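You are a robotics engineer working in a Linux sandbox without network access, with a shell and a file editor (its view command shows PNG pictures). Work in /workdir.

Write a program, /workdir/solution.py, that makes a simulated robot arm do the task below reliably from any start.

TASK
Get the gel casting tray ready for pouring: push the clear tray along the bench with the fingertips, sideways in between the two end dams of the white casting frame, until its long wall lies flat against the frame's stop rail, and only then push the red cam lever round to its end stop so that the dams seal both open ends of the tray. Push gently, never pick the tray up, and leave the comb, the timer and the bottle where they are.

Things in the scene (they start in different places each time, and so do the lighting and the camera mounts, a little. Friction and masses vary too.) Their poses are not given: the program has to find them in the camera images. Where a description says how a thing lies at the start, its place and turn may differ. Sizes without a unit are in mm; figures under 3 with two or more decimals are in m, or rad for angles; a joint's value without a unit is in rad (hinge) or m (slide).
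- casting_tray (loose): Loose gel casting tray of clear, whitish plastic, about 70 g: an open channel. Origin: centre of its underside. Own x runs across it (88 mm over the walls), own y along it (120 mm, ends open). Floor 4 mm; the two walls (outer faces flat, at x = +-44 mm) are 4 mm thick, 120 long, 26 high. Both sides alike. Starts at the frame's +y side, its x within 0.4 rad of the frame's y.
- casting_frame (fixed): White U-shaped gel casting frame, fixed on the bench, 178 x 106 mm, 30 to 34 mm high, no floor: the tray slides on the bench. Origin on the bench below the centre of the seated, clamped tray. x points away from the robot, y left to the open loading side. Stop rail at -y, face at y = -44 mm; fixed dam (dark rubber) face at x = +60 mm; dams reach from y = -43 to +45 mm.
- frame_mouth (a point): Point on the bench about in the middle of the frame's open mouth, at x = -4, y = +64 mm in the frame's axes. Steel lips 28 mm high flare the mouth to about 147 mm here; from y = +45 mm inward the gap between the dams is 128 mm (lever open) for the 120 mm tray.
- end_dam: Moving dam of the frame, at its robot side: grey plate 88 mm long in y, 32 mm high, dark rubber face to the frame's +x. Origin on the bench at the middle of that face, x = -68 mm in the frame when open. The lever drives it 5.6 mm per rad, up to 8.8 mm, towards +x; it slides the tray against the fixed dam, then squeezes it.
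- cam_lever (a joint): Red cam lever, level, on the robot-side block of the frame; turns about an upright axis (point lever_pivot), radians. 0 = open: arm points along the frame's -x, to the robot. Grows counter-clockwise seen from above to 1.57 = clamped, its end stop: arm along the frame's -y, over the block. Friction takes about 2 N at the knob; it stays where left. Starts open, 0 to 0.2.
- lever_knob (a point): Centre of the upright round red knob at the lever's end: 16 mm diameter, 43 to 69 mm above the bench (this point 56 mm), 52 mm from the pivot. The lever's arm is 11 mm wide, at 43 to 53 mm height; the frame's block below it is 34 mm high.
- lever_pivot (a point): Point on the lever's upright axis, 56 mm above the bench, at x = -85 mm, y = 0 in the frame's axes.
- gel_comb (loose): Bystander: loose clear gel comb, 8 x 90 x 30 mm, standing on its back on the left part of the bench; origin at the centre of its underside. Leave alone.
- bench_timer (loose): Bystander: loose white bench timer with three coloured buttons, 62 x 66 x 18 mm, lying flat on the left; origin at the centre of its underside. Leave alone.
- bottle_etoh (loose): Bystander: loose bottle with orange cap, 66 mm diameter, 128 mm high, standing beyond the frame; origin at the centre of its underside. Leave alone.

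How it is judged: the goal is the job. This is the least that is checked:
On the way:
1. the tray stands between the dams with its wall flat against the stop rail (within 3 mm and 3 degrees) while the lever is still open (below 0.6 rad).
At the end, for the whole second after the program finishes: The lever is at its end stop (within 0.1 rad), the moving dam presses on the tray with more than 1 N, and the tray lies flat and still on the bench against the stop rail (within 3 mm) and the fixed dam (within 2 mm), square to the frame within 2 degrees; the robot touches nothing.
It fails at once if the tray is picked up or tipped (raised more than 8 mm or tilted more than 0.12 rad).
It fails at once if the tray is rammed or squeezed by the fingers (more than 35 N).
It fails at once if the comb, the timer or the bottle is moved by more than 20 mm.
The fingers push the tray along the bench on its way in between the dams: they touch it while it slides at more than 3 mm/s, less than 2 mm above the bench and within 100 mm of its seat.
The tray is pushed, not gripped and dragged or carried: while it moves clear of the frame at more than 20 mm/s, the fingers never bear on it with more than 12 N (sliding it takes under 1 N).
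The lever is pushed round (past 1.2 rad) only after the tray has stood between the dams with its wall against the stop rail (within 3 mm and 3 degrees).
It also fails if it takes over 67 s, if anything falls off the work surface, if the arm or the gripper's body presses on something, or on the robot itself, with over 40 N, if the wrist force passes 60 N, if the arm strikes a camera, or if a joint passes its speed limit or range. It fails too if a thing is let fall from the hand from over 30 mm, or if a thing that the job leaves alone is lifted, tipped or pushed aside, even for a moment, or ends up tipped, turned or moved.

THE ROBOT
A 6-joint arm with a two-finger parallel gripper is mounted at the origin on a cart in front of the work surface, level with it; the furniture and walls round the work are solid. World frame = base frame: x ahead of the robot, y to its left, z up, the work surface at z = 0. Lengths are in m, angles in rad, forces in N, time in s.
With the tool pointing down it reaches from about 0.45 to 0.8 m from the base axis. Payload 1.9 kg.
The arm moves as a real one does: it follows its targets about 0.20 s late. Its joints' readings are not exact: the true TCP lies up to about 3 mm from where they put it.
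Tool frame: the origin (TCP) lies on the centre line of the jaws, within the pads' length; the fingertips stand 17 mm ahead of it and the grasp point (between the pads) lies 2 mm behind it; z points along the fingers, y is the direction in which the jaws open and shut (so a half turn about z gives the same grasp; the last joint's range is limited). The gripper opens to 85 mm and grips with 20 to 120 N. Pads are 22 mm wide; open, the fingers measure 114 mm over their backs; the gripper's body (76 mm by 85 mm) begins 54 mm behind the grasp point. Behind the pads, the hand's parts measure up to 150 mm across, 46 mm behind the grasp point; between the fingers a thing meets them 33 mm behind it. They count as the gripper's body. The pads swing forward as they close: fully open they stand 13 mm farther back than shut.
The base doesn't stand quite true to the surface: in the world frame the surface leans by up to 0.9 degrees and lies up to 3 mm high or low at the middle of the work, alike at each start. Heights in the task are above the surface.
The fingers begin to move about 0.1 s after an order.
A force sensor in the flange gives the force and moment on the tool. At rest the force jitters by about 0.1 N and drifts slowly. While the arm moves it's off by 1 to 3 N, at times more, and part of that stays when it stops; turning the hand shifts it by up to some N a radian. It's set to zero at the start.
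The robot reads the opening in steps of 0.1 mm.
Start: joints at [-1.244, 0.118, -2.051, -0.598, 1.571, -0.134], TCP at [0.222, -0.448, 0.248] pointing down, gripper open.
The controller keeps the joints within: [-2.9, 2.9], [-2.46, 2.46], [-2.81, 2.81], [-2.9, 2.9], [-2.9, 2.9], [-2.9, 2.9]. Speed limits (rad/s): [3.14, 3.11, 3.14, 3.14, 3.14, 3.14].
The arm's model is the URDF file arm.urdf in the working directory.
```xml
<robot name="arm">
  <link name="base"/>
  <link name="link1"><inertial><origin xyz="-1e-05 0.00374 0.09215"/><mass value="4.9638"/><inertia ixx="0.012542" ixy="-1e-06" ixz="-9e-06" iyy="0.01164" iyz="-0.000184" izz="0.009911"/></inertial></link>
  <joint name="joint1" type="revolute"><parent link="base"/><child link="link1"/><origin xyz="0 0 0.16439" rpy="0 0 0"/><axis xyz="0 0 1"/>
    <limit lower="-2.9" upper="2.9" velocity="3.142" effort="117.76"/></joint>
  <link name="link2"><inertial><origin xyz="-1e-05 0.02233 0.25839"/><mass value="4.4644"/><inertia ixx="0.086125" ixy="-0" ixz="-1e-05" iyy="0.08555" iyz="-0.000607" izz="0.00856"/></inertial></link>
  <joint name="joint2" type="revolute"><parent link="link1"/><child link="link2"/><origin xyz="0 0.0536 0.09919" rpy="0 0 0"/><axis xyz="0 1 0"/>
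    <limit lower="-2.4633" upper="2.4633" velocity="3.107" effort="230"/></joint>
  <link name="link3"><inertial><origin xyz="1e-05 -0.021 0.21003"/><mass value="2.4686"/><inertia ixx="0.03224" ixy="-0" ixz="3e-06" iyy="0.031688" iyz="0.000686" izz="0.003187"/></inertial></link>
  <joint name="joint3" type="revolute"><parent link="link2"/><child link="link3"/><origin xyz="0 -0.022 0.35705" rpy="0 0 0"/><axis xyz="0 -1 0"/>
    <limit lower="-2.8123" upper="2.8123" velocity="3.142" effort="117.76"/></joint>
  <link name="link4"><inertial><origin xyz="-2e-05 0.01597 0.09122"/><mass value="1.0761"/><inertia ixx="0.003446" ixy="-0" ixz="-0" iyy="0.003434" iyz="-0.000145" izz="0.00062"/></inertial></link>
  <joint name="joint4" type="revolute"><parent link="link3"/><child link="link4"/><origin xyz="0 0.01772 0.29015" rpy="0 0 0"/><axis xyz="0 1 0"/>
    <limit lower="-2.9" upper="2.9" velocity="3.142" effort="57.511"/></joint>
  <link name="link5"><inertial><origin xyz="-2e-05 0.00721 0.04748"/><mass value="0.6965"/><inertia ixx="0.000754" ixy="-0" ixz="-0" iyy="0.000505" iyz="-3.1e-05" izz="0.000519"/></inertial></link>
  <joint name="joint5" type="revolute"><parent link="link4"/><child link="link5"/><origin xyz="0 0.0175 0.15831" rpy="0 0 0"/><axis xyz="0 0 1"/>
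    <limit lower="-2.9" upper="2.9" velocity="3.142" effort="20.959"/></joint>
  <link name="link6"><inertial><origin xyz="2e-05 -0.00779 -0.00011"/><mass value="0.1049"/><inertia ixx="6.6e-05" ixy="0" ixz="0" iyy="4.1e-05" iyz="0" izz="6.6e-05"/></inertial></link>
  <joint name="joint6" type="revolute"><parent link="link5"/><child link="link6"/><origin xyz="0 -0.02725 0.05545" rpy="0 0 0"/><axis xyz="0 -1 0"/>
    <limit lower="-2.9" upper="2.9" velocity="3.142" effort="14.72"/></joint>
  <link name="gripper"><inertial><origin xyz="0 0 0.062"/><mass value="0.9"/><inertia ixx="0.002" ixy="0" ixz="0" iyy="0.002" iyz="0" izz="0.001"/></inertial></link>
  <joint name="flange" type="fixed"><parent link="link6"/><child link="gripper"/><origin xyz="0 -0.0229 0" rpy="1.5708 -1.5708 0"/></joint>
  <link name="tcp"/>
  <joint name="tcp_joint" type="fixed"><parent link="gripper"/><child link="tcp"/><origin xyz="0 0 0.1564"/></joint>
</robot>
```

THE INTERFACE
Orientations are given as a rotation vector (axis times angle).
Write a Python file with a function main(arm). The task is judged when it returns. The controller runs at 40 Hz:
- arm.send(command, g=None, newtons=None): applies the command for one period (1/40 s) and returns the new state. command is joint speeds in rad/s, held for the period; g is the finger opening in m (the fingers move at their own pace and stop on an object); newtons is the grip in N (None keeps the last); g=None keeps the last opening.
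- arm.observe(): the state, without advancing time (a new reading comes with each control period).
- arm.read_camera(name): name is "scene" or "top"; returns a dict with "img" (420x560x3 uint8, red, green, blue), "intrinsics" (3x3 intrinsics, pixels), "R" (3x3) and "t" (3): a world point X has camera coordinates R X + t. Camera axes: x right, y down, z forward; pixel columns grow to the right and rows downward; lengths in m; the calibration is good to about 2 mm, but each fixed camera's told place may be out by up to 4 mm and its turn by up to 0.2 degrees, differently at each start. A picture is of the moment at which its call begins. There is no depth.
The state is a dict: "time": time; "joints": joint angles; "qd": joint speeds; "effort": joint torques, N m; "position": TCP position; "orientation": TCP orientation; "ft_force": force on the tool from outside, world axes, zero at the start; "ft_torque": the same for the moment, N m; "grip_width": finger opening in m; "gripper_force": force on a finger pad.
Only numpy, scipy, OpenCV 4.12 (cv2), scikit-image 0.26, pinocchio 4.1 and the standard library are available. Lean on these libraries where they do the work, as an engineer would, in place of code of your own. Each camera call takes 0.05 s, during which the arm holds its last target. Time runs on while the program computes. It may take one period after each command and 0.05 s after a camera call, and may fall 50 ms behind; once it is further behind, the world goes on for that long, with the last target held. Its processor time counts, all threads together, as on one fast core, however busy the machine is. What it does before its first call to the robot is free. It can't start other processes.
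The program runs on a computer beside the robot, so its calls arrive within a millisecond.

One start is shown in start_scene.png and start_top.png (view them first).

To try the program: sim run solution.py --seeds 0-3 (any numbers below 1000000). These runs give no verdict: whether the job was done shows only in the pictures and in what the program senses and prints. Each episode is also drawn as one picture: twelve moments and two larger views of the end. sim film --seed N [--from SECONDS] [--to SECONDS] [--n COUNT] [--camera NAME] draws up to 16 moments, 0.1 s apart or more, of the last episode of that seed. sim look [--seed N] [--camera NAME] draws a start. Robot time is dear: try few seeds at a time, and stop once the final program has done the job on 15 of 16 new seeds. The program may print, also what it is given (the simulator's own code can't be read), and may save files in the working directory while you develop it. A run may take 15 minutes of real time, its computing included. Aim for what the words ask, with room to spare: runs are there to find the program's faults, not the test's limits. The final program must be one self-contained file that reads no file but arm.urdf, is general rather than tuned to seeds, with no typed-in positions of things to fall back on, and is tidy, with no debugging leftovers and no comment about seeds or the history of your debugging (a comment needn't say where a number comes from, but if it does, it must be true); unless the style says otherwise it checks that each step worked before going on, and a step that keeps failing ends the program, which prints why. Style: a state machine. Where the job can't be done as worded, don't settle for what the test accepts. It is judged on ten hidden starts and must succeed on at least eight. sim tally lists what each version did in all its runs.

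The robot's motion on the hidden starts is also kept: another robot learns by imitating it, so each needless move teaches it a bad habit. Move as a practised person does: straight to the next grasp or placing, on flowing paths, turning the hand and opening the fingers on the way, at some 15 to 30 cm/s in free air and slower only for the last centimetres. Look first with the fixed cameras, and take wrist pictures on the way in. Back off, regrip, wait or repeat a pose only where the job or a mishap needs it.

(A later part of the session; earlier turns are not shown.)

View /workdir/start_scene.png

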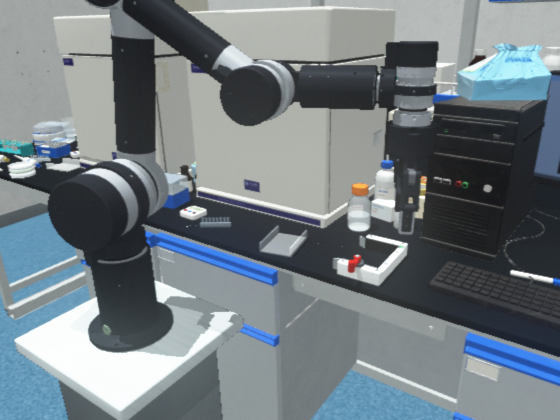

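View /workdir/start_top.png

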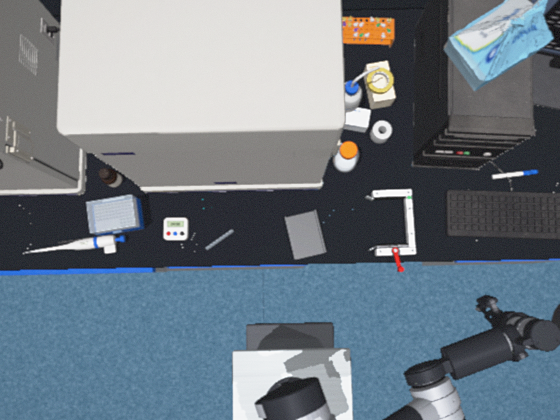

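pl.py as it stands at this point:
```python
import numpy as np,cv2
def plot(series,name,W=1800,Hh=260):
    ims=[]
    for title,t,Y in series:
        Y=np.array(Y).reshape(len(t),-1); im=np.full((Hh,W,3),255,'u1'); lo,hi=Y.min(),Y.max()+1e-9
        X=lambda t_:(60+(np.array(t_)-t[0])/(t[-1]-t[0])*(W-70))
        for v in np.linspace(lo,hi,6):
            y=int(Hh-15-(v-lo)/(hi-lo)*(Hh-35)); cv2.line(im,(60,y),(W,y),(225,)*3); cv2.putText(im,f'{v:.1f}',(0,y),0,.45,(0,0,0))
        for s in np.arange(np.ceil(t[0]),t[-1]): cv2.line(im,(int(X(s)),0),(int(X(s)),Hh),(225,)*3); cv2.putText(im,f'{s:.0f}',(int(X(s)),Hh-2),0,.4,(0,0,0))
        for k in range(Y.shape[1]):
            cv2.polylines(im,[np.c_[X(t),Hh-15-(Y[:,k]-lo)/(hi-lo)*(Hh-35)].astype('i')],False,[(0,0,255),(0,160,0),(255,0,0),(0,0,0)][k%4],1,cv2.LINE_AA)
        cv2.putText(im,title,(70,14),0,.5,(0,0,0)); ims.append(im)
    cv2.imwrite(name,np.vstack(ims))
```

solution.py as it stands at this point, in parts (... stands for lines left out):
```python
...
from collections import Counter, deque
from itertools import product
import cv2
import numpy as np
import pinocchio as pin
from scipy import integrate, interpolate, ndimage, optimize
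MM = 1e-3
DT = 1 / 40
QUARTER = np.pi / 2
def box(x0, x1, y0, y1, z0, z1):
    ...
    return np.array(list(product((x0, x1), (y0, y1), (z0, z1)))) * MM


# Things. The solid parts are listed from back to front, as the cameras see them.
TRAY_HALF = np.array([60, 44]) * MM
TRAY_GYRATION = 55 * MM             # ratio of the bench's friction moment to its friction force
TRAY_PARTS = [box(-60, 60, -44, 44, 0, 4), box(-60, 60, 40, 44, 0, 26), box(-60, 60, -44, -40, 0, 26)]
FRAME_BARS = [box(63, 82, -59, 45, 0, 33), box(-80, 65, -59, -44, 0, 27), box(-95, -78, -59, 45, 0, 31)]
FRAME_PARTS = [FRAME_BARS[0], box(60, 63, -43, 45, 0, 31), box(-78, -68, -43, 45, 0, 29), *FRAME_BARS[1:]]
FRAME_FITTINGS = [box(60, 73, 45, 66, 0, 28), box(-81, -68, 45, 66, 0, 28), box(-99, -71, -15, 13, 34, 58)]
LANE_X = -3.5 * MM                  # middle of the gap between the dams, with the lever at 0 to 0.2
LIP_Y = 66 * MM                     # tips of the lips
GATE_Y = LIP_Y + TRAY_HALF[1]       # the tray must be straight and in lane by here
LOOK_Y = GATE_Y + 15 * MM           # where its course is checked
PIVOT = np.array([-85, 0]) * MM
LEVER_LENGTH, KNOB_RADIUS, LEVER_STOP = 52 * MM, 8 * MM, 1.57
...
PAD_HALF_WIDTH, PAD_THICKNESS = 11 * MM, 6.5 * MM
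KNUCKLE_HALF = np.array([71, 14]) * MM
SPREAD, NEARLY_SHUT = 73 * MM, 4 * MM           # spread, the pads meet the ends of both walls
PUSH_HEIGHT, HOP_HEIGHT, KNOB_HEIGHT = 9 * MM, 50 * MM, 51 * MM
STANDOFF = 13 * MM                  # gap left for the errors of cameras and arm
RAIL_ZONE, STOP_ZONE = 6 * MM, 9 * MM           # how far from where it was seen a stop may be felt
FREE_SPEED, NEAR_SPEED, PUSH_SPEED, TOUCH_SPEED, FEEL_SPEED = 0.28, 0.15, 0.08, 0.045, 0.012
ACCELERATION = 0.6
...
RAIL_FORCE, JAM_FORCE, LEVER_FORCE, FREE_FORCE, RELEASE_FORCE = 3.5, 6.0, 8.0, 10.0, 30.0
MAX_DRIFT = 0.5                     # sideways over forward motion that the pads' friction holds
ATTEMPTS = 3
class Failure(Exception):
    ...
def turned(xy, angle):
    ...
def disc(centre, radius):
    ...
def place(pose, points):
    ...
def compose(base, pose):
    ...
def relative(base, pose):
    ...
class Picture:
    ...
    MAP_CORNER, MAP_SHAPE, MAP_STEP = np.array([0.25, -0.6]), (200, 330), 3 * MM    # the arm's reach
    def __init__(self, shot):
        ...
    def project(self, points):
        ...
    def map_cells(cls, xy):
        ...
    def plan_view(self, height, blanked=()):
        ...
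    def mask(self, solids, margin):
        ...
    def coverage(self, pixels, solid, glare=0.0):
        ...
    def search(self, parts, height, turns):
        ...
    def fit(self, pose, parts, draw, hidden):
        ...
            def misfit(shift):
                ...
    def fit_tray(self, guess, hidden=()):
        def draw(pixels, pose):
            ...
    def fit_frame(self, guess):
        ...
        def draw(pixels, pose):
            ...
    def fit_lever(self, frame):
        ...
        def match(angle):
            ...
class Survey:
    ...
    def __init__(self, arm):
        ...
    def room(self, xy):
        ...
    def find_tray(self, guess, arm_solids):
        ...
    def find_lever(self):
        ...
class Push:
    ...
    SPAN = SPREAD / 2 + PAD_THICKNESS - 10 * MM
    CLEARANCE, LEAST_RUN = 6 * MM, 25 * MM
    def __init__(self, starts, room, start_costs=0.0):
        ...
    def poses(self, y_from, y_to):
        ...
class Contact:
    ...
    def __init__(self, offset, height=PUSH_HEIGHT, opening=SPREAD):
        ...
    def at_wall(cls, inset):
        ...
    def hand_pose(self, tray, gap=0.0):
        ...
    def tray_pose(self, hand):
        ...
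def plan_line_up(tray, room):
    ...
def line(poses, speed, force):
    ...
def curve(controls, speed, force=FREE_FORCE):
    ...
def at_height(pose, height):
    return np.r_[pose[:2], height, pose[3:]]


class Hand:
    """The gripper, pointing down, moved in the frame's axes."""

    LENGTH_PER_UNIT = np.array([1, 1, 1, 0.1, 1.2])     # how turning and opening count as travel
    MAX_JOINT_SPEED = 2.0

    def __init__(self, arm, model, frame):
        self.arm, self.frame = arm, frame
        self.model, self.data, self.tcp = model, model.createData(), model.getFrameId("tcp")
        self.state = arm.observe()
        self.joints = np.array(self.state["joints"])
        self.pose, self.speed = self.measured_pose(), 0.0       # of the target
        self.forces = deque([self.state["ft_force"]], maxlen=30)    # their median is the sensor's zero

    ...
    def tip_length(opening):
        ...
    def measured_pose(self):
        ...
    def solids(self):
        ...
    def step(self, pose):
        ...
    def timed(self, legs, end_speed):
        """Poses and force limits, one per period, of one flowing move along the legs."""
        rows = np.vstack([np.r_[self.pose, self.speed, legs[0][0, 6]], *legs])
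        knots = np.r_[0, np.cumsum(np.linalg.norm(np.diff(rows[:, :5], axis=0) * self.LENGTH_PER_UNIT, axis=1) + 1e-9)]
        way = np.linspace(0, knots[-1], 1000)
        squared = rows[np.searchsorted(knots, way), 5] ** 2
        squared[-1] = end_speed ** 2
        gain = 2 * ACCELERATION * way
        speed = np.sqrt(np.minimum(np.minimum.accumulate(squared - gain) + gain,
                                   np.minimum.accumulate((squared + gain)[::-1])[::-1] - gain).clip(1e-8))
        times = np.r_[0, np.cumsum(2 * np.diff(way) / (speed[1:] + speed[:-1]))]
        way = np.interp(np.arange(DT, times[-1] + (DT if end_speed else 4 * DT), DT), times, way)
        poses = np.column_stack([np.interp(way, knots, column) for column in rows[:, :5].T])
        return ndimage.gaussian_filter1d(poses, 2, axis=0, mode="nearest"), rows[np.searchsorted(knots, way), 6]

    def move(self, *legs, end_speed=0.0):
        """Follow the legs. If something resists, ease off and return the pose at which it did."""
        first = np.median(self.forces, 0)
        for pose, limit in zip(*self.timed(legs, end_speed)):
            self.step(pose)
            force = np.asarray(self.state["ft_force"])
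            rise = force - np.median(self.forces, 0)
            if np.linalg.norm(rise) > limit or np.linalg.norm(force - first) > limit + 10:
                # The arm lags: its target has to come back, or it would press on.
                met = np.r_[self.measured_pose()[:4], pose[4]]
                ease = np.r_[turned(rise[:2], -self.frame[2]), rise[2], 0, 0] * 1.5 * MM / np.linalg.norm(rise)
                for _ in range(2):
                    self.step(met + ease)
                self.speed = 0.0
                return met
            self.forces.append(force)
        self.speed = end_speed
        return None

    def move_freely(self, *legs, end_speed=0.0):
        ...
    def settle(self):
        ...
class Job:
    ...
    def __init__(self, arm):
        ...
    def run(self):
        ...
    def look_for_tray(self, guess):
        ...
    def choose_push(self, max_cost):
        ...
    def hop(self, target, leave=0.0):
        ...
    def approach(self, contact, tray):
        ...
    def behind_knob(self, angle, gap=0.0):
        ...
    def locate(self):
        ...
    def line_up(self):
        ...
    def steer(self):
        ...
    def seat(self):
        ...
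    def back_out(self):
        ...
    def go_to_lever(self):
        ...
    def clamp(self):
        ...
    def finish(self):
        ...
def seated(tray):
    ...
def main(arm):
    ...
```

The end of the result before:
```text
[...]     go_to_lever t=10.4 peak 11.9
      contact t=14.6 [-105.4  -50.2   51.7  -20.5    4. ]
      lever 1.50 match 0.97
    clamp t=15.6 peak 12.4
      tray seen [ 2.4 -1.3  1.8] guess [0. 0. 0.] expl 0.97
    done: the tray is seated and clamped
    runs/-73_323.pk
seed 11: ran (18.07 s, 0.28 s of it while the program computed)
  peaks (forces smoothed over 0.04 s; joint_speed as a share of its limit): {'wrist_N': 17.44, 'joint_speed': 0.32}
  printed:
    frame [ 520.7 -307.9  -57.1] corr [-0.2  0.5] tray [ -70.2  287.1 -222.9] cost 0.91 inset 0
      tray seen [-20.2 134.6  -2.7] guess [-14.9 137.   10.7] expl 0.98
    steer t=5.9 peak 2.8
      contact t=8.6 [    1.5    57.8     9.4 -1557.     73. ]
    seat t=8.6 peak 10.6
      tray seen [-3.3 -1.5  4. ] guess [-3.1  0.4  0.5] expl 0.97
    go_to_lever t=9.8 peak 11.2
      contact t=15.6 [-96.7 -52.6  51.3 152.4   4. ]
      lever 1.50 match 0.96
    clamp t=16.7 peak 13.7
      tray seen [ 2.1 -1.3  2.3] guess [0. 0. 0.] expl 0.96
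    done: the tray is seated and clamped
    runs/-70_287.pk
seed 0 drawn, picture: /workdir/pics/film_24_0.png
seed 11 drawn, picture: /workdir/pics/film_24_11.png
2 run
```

```bash
cd /workdir; cat > a4.py <<'E'
import pickle,sys,solution as S; from pl import *
ser=[]
for n in sys.argv[1:]:
    L=pickle.load(open(n,'rb'))['log']; t=np.array([l[3]['time'] for l in L]); F=np.array([l[3]['ft_force'] for l in L]); X=np.array([l[3]['position'] for l in L]); M=np.array([l[2] for l in L])
    ser+=[(n+' F',t,F),('speed cm/s, tip z cm, yaw*10',t,np.c_[np.linalg.norm(np.gradient(X,t,axis=0),axis=1)*100,M[:,2]*100,(M[:,3]+2)*10])]
    np.set_printoptions(precision=1,suppress=True)
    for l in [l for l in L if l[0]=='clamp' and l[2][2]<.056][::4]:
        if l[2][3]>-.5: print('%.2f ang %.3f'%(l[3]['time'],l[2][3]+np.pi/2),l[3]['ft_force'])
plot(ser,'a.png')
E
python3 a4.py runs/-73_323.pk runs/-70_287.pk
```

View /workdir/a.png

View /workdir/pics/film_24_11.png

```text
12.61 ang 1.129 [-5.2  4.   0.2]
12.71 ang 1.199 [-5.6  2.3  0.4]
12.81 ang 1.267 [-6.2  2.8 -0.1]
12.91 ang 1.328 [-6.7  1.2 -0.6]
13.01 ang 1.368 [-6.3  0.8 -0.1]
13.11 ang 1.393 [-6.6  2.5  1. ]
13.21 ang 1.409 [-7.   2.1  2.3]
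13.31 ang 1.422 [-7.9  1.7  2.6]
13.41 ang 1.433 [-8.6  2.1  3.1]
13.51 ang 1.444 [-9.4  1.9  3.9]
13.61 ang 1.455 [-10.   -0.2   3.7]
13.71 ang 1.466 [-10.8  -1.5   4. ]
13.81 ang 1.477 [-11.5  -2.2   4.3]
13.91 ang 1.487 [-11.9  -1.9   4.8]
14.01 ang 1.498 [-12.3  -1.6   5. ]
14.11 ang 1.508 [-12.5  -1.3   5.3]
14.21 ang 1.519 [-12.6  -1.4   5.4]
14.31 ang 1.529 [-13.2  -1.2   5.6]
14.41 ang 1.540 [-13.1  -1.5   5.7]
14.51 ang 1.550 [-14.6  -0.7   6.8]
14.61 ang 1.558 [-15.4  -0.9   8.3]
14.71 ang 1.558 [-15.   -1.1   7.8]
14.81 ang 1.557 [-6.7 -2.9 -1.2]
12.03 ang 1.128 [-4.  -0.5  1. ]
12.12 ang 1.198 [-3.  -1.2  0.8]
12.22 ang 1.266 [-3.4 -2.  -0.3]
12.32 ang 1.327 [-1.1  0.4 -0.8]
12.43 ang 1.367 [-0.1  2.7  0.4]
12.53 ang 1.391 [-0.9  2.3  1.2]
12.62 ang 1.408 [-1.2  1.1  2.4]
12.72 ang 1.421 [-2.2 -1.3  1.8]
12.82 ang 1.433 [-2.  -1.2  1.8]
12.93 ang 1.445 [-2.6 -1.2  1.2]
13.03 ang 1.457 [-2.1 -1.2  1.1]
13.12 ang 1.468 [-2.3 -0.7  1.1]
13.22 ang 1.479 [-2.4 -0.9  0.7]
13.32 ang 1.489 [-1.8 -0.9  0.2]
13.43 ang 1.500 [-1.7 -1.  -0.1]
13.53 ang 1.510 [-2.2 -1.5  0.4]
13.62 ang 1.521 [-2.5 -1.6 -0. ]
13.72 ang 1.531 [-2.  -1.2 -0.2]
13.82 ang 1.542 [-2.5 -1.  -0.5]
13.93 ang 1.552 [-2.1 -1.2 -0.7]
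14.03 ang 1.563 [-2.4 -1.2 -0.1]
14.12 ang 1.573 [-2.8 -1.7 -0.2]
14.22 ang 1.584 [-3.1 -1.7 -0. ]
14.32 ang 1.594 [-3.6 -2.1 -0.2]
14.43 ang 1.604 [-4.2 -2.3  0. ]
14.53 ang 1.615 [-4.1 -2.8  0.6]
14.62 ang 1.625 [-4.1 -2.4  0.5]
14.72 ang 1.636 [-4.7 -2.3  0.9]
14.82 ang 1.646 [-5.  -2.4  0.8]
14.93 ang 1.656 [-5.1 -2.6  1.3]
15.03 ang 1.667 [-5.7 -3.   0.8]
15.12 ang 1.677 [-5.9 -3.3  1. ]
15.22 ang 1.687 [-6.5 -3.   0.7]
15.32 ang 1.698 [-6.5 -3.5  0.8]
15.43 ang 1.708 [-8.6 -3.2  1.7]
15.53 ang 1.718 [-12.2  -1.9   4. ]
15.62 ang 1.728 [-14.6  -1.1   6.2]
15.72 ang 1.730 [-13.9  -1.3   6.3]
15.82 ang 1.730 [-4.6 -4.2  5. ]
15.93 ang 1.731 [ 1.3 -0.1 -1.5]
```

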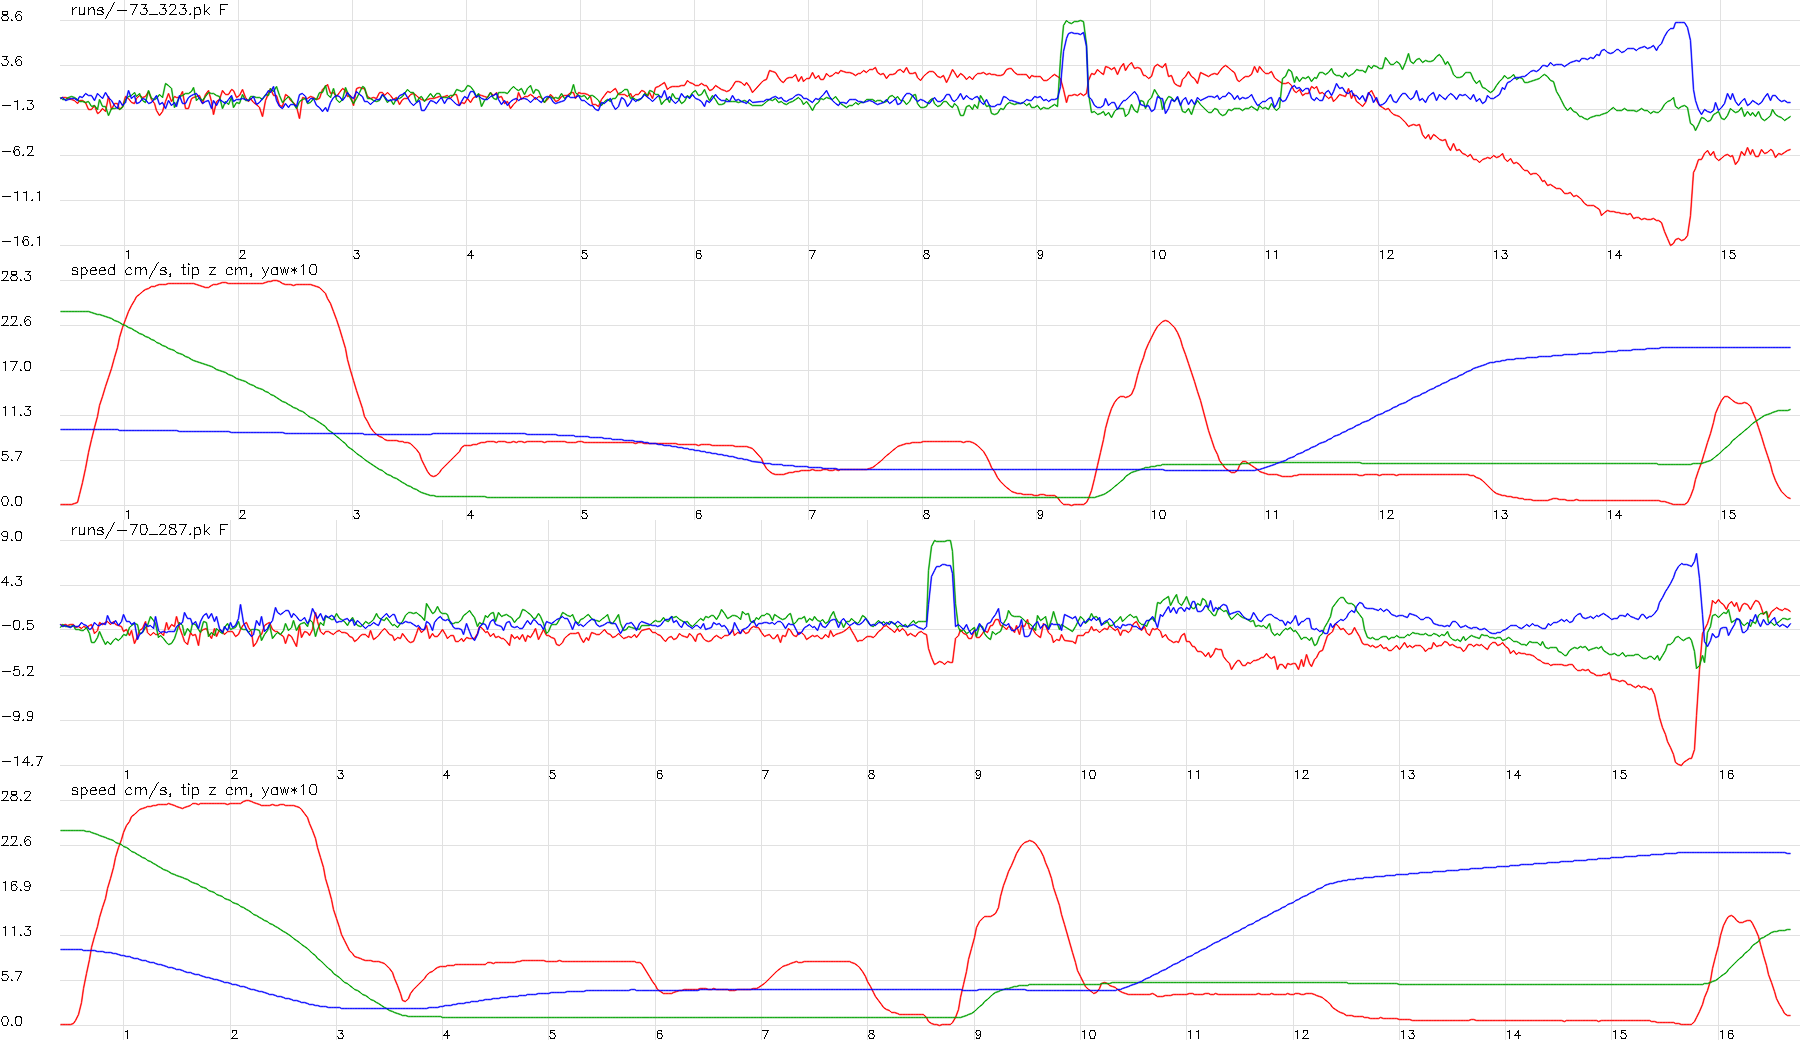

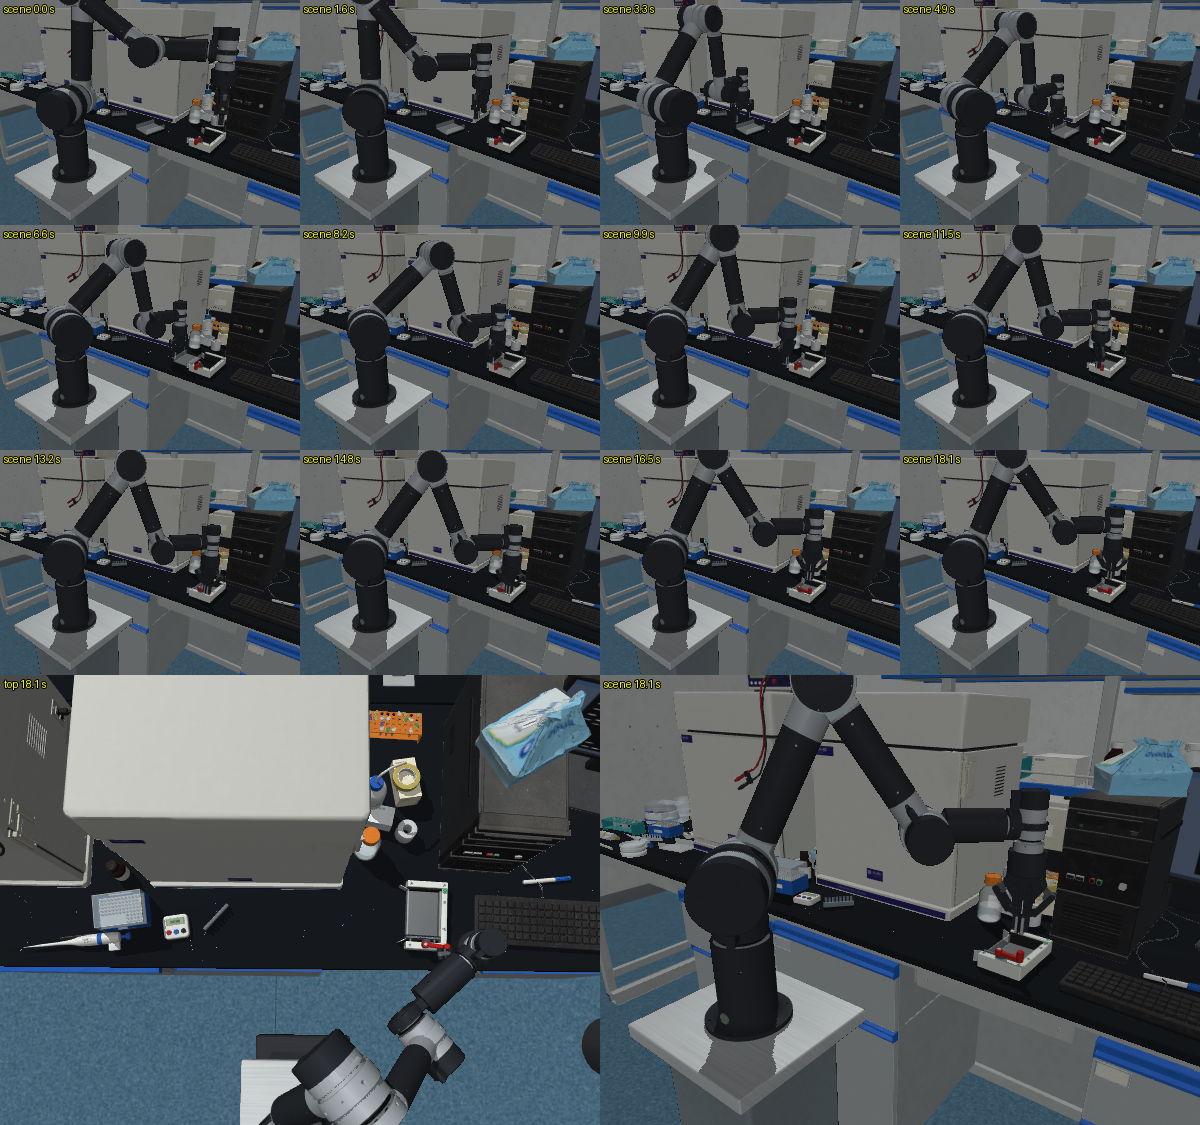

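```bash
cd /workdir; python3 - <<'E'
s=open('solution.py').read()
def sub(a,b):
    global s
    assert s.count(a)==1,a
    s=s.replace(a,b)
sub("FRAME_BARS = [box(63, 82, -59, 45, 0, 33), box(-80, 65, -59, -44, 0, 27), box(-95, -78, -59, 45, 0, 31)]\nFRAME_PARTS = [FRAME_BARS[0], box(60, 63, -43, 45, 0, 31), box(-78, -68, -43, 45, 0, 29), *FRAME_BARS[1:]]",
"FRAME_BARS = [box(63, 82, -59, 45, 3, 35), box(-80, 65, -59, -44, 3, 30), box(-95, -78, -59, 45, 3, 34)]\nFRAME_PARTS = [FRAME_BARS[0], box(60, 63, -43, 45, 0, 33), box(-78, -68, -43, 45, 0, 32), *FRAME_BARS[1:]]")
sub("maxlen=30)    # their","maxlen=13)    # their")
sub("np.linalg.norm(force - first) > limit + 10","np.linalg.norm(force - first) > 3 * limit")
sub("""    LENGTH_PER_UNIT = np.array([1, 1, 1, 0.1, 1.2])     # how turning and opening count as travel
    MAX_JOINT_SPEED = 2.0""","""    LENGTH_PER_UNIT = np.array([1, 1, 1, 0.03, 0.5])    # how turning and opening count as travel
    MAX_TURN_RATE, MAX_OPENING_RATE, MAX_JOINT_SPEED = 1.5, 0.12, 2.0""")
sub("""        knots = np.r_[0, np.cumsum(np.linalg.norm(np.diff(rows[:, :5], axis=0) * self.LENGTH_PER_UNIT, axis=1) + 1e-9)]
""","""        steps = np.abs(np.diff(rows[:, :5], axis=0))
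        lengths = np.linalg.norm(steps * self.LENGTH_PER_UNIT, axis=1) + 1e-9
        durations = np.max([lengths / rows[1:, 5], steps[:, 3] / self.MAX_TURN_RATE,
                            steps[:, 4] / self.MAX_OPENING_RATE], 0)
        rows[1:, 5] = lengths / durations
        knots = np.r_[0, np.cumsum(lengths)]
""")
open('solution.py','w').write(s)
E
cat > t4.py <<'E'
exec(open('v10.py').read().split("def parts")[0])
# apparent size of the tray from above
def res(P,px,g,pose,d):
    L,wl,wr,z=d
    fl,a,b=[P.coverage(px,place(pose,p)) for p in (box(-L,L,-wr,wl,0,4+z),box(-L,L,wl-4,wl,0,26+z),box(-L,L,-wr,4-wr,0,26+z))]
    M=np.array([fl*0+1,fl,a,b,fl*a,fl*b]); return np.linalg.solve(M@M.T+1e-3*np.eye(6),M@g)@M-g
o=[]
for v,d in zip(V,D):
    P=S.Picture(d['top'][0]); t=S.compose(v.frame_in_top,v.tray_start); r,c=np.nonzero(P.mask([place(t,p) for p in S.TRAY_PARTS],3)); px=np.c_[c,r]*1.; g=P.rgb[r,c].mean(1)
    x=least_squares(lambda x:res(P,px,g,t+x[:3]*[1e-3,1e-3,1e-2],[x[3],x[4],x[4],0]),[0,0,0,60,44]).x; o.append(x)
print(np.mean(o,0),np.std(o,0))
rows=[]; of=S.Picture.fit
for n in ('runs/-73_323.pk','runs/-70_287.pk'):
    pics=pickle.load(open(n,'rb'))['pics']
    class A:
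        def read_camera(s,n): return next(p[2] for p in pics if p[1]==n)
    a=A(); S.Picture.fit=of; v=S.Survey(a); row=[]
    def fit(P,pose,parts,draw,hidden):
        r=of(P,pose,parts,draw,hidden); print(S.relative(v.frame_in_top,r[0])*1e3,r[1])
        m=P.mask([place(pose,p) for p in parts],3)&~P.mask(hidden,1)
        u0,v0=P.project(place(pose,[[0,0,.01]]))[0].astype(int); im=P.rgb.copy(); im[~m]=im[~m]*.7+[0,0,50]
        big=cv2.resize(im[v0-36:v0+36,u0-36:u0+36],None,fx=8,fy=8,interpolation=0)
        for b in parts:
            for p in (P.project(place(r[0],b))-[u0-36,v0-36]+.5)*8: cv2.circle(big,tuple(p.astype(int)),2,(255,255,0),-1)
        row.append(big); return r
    S.Picture.fit=fit
    for tag,n,c,h,sol in pics[2:]:
        a.read_camera=lambda n:c
        if n=='top': v.find_tray(np.array([-.01,.135,.05]) if tag=='steer' else np.array([-.002,.003,.02]),sol)
        else: print('lever',v.find_lever())
    print('lever top',S.Picture(c).fit_lever(v.frame_in_top))
    rows.append(np.hstack(row))
cv2.imwrite('a.png',np.vstack(rows).clip(0,255).astype('u1')[...,::-1])
E
OMP_NUM_THREADS=1 python3 t4.py
```

View /workdir/a.png

```text
[ 0.03  0.01 -0.01 60.44 44.24] [0.02 0.12 0.07 0.13 0.38]
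[ -5.84 133.45 108.34] 0.983649272206381
[-2.43  7.55 -4.15] 0.9424443014321913
lever 1.5600000000000003
[ 2.8  -2.07  1.83] 0.9722974047126769
lever top (np.float64(1.5600000000000003), np.float64(0.8042535805657482))
[-19.79 133.86  -2.24] 0.9825372701989727
[-2.82 -2.18  4.39] 0.9741398318328909
lever 1.5600000000000003
[ 2.47 -1.99  2.66] 0.9605596475046114
lever top (np.float64(1.5200000000000002), np.float64(0.9033252320424742))
```

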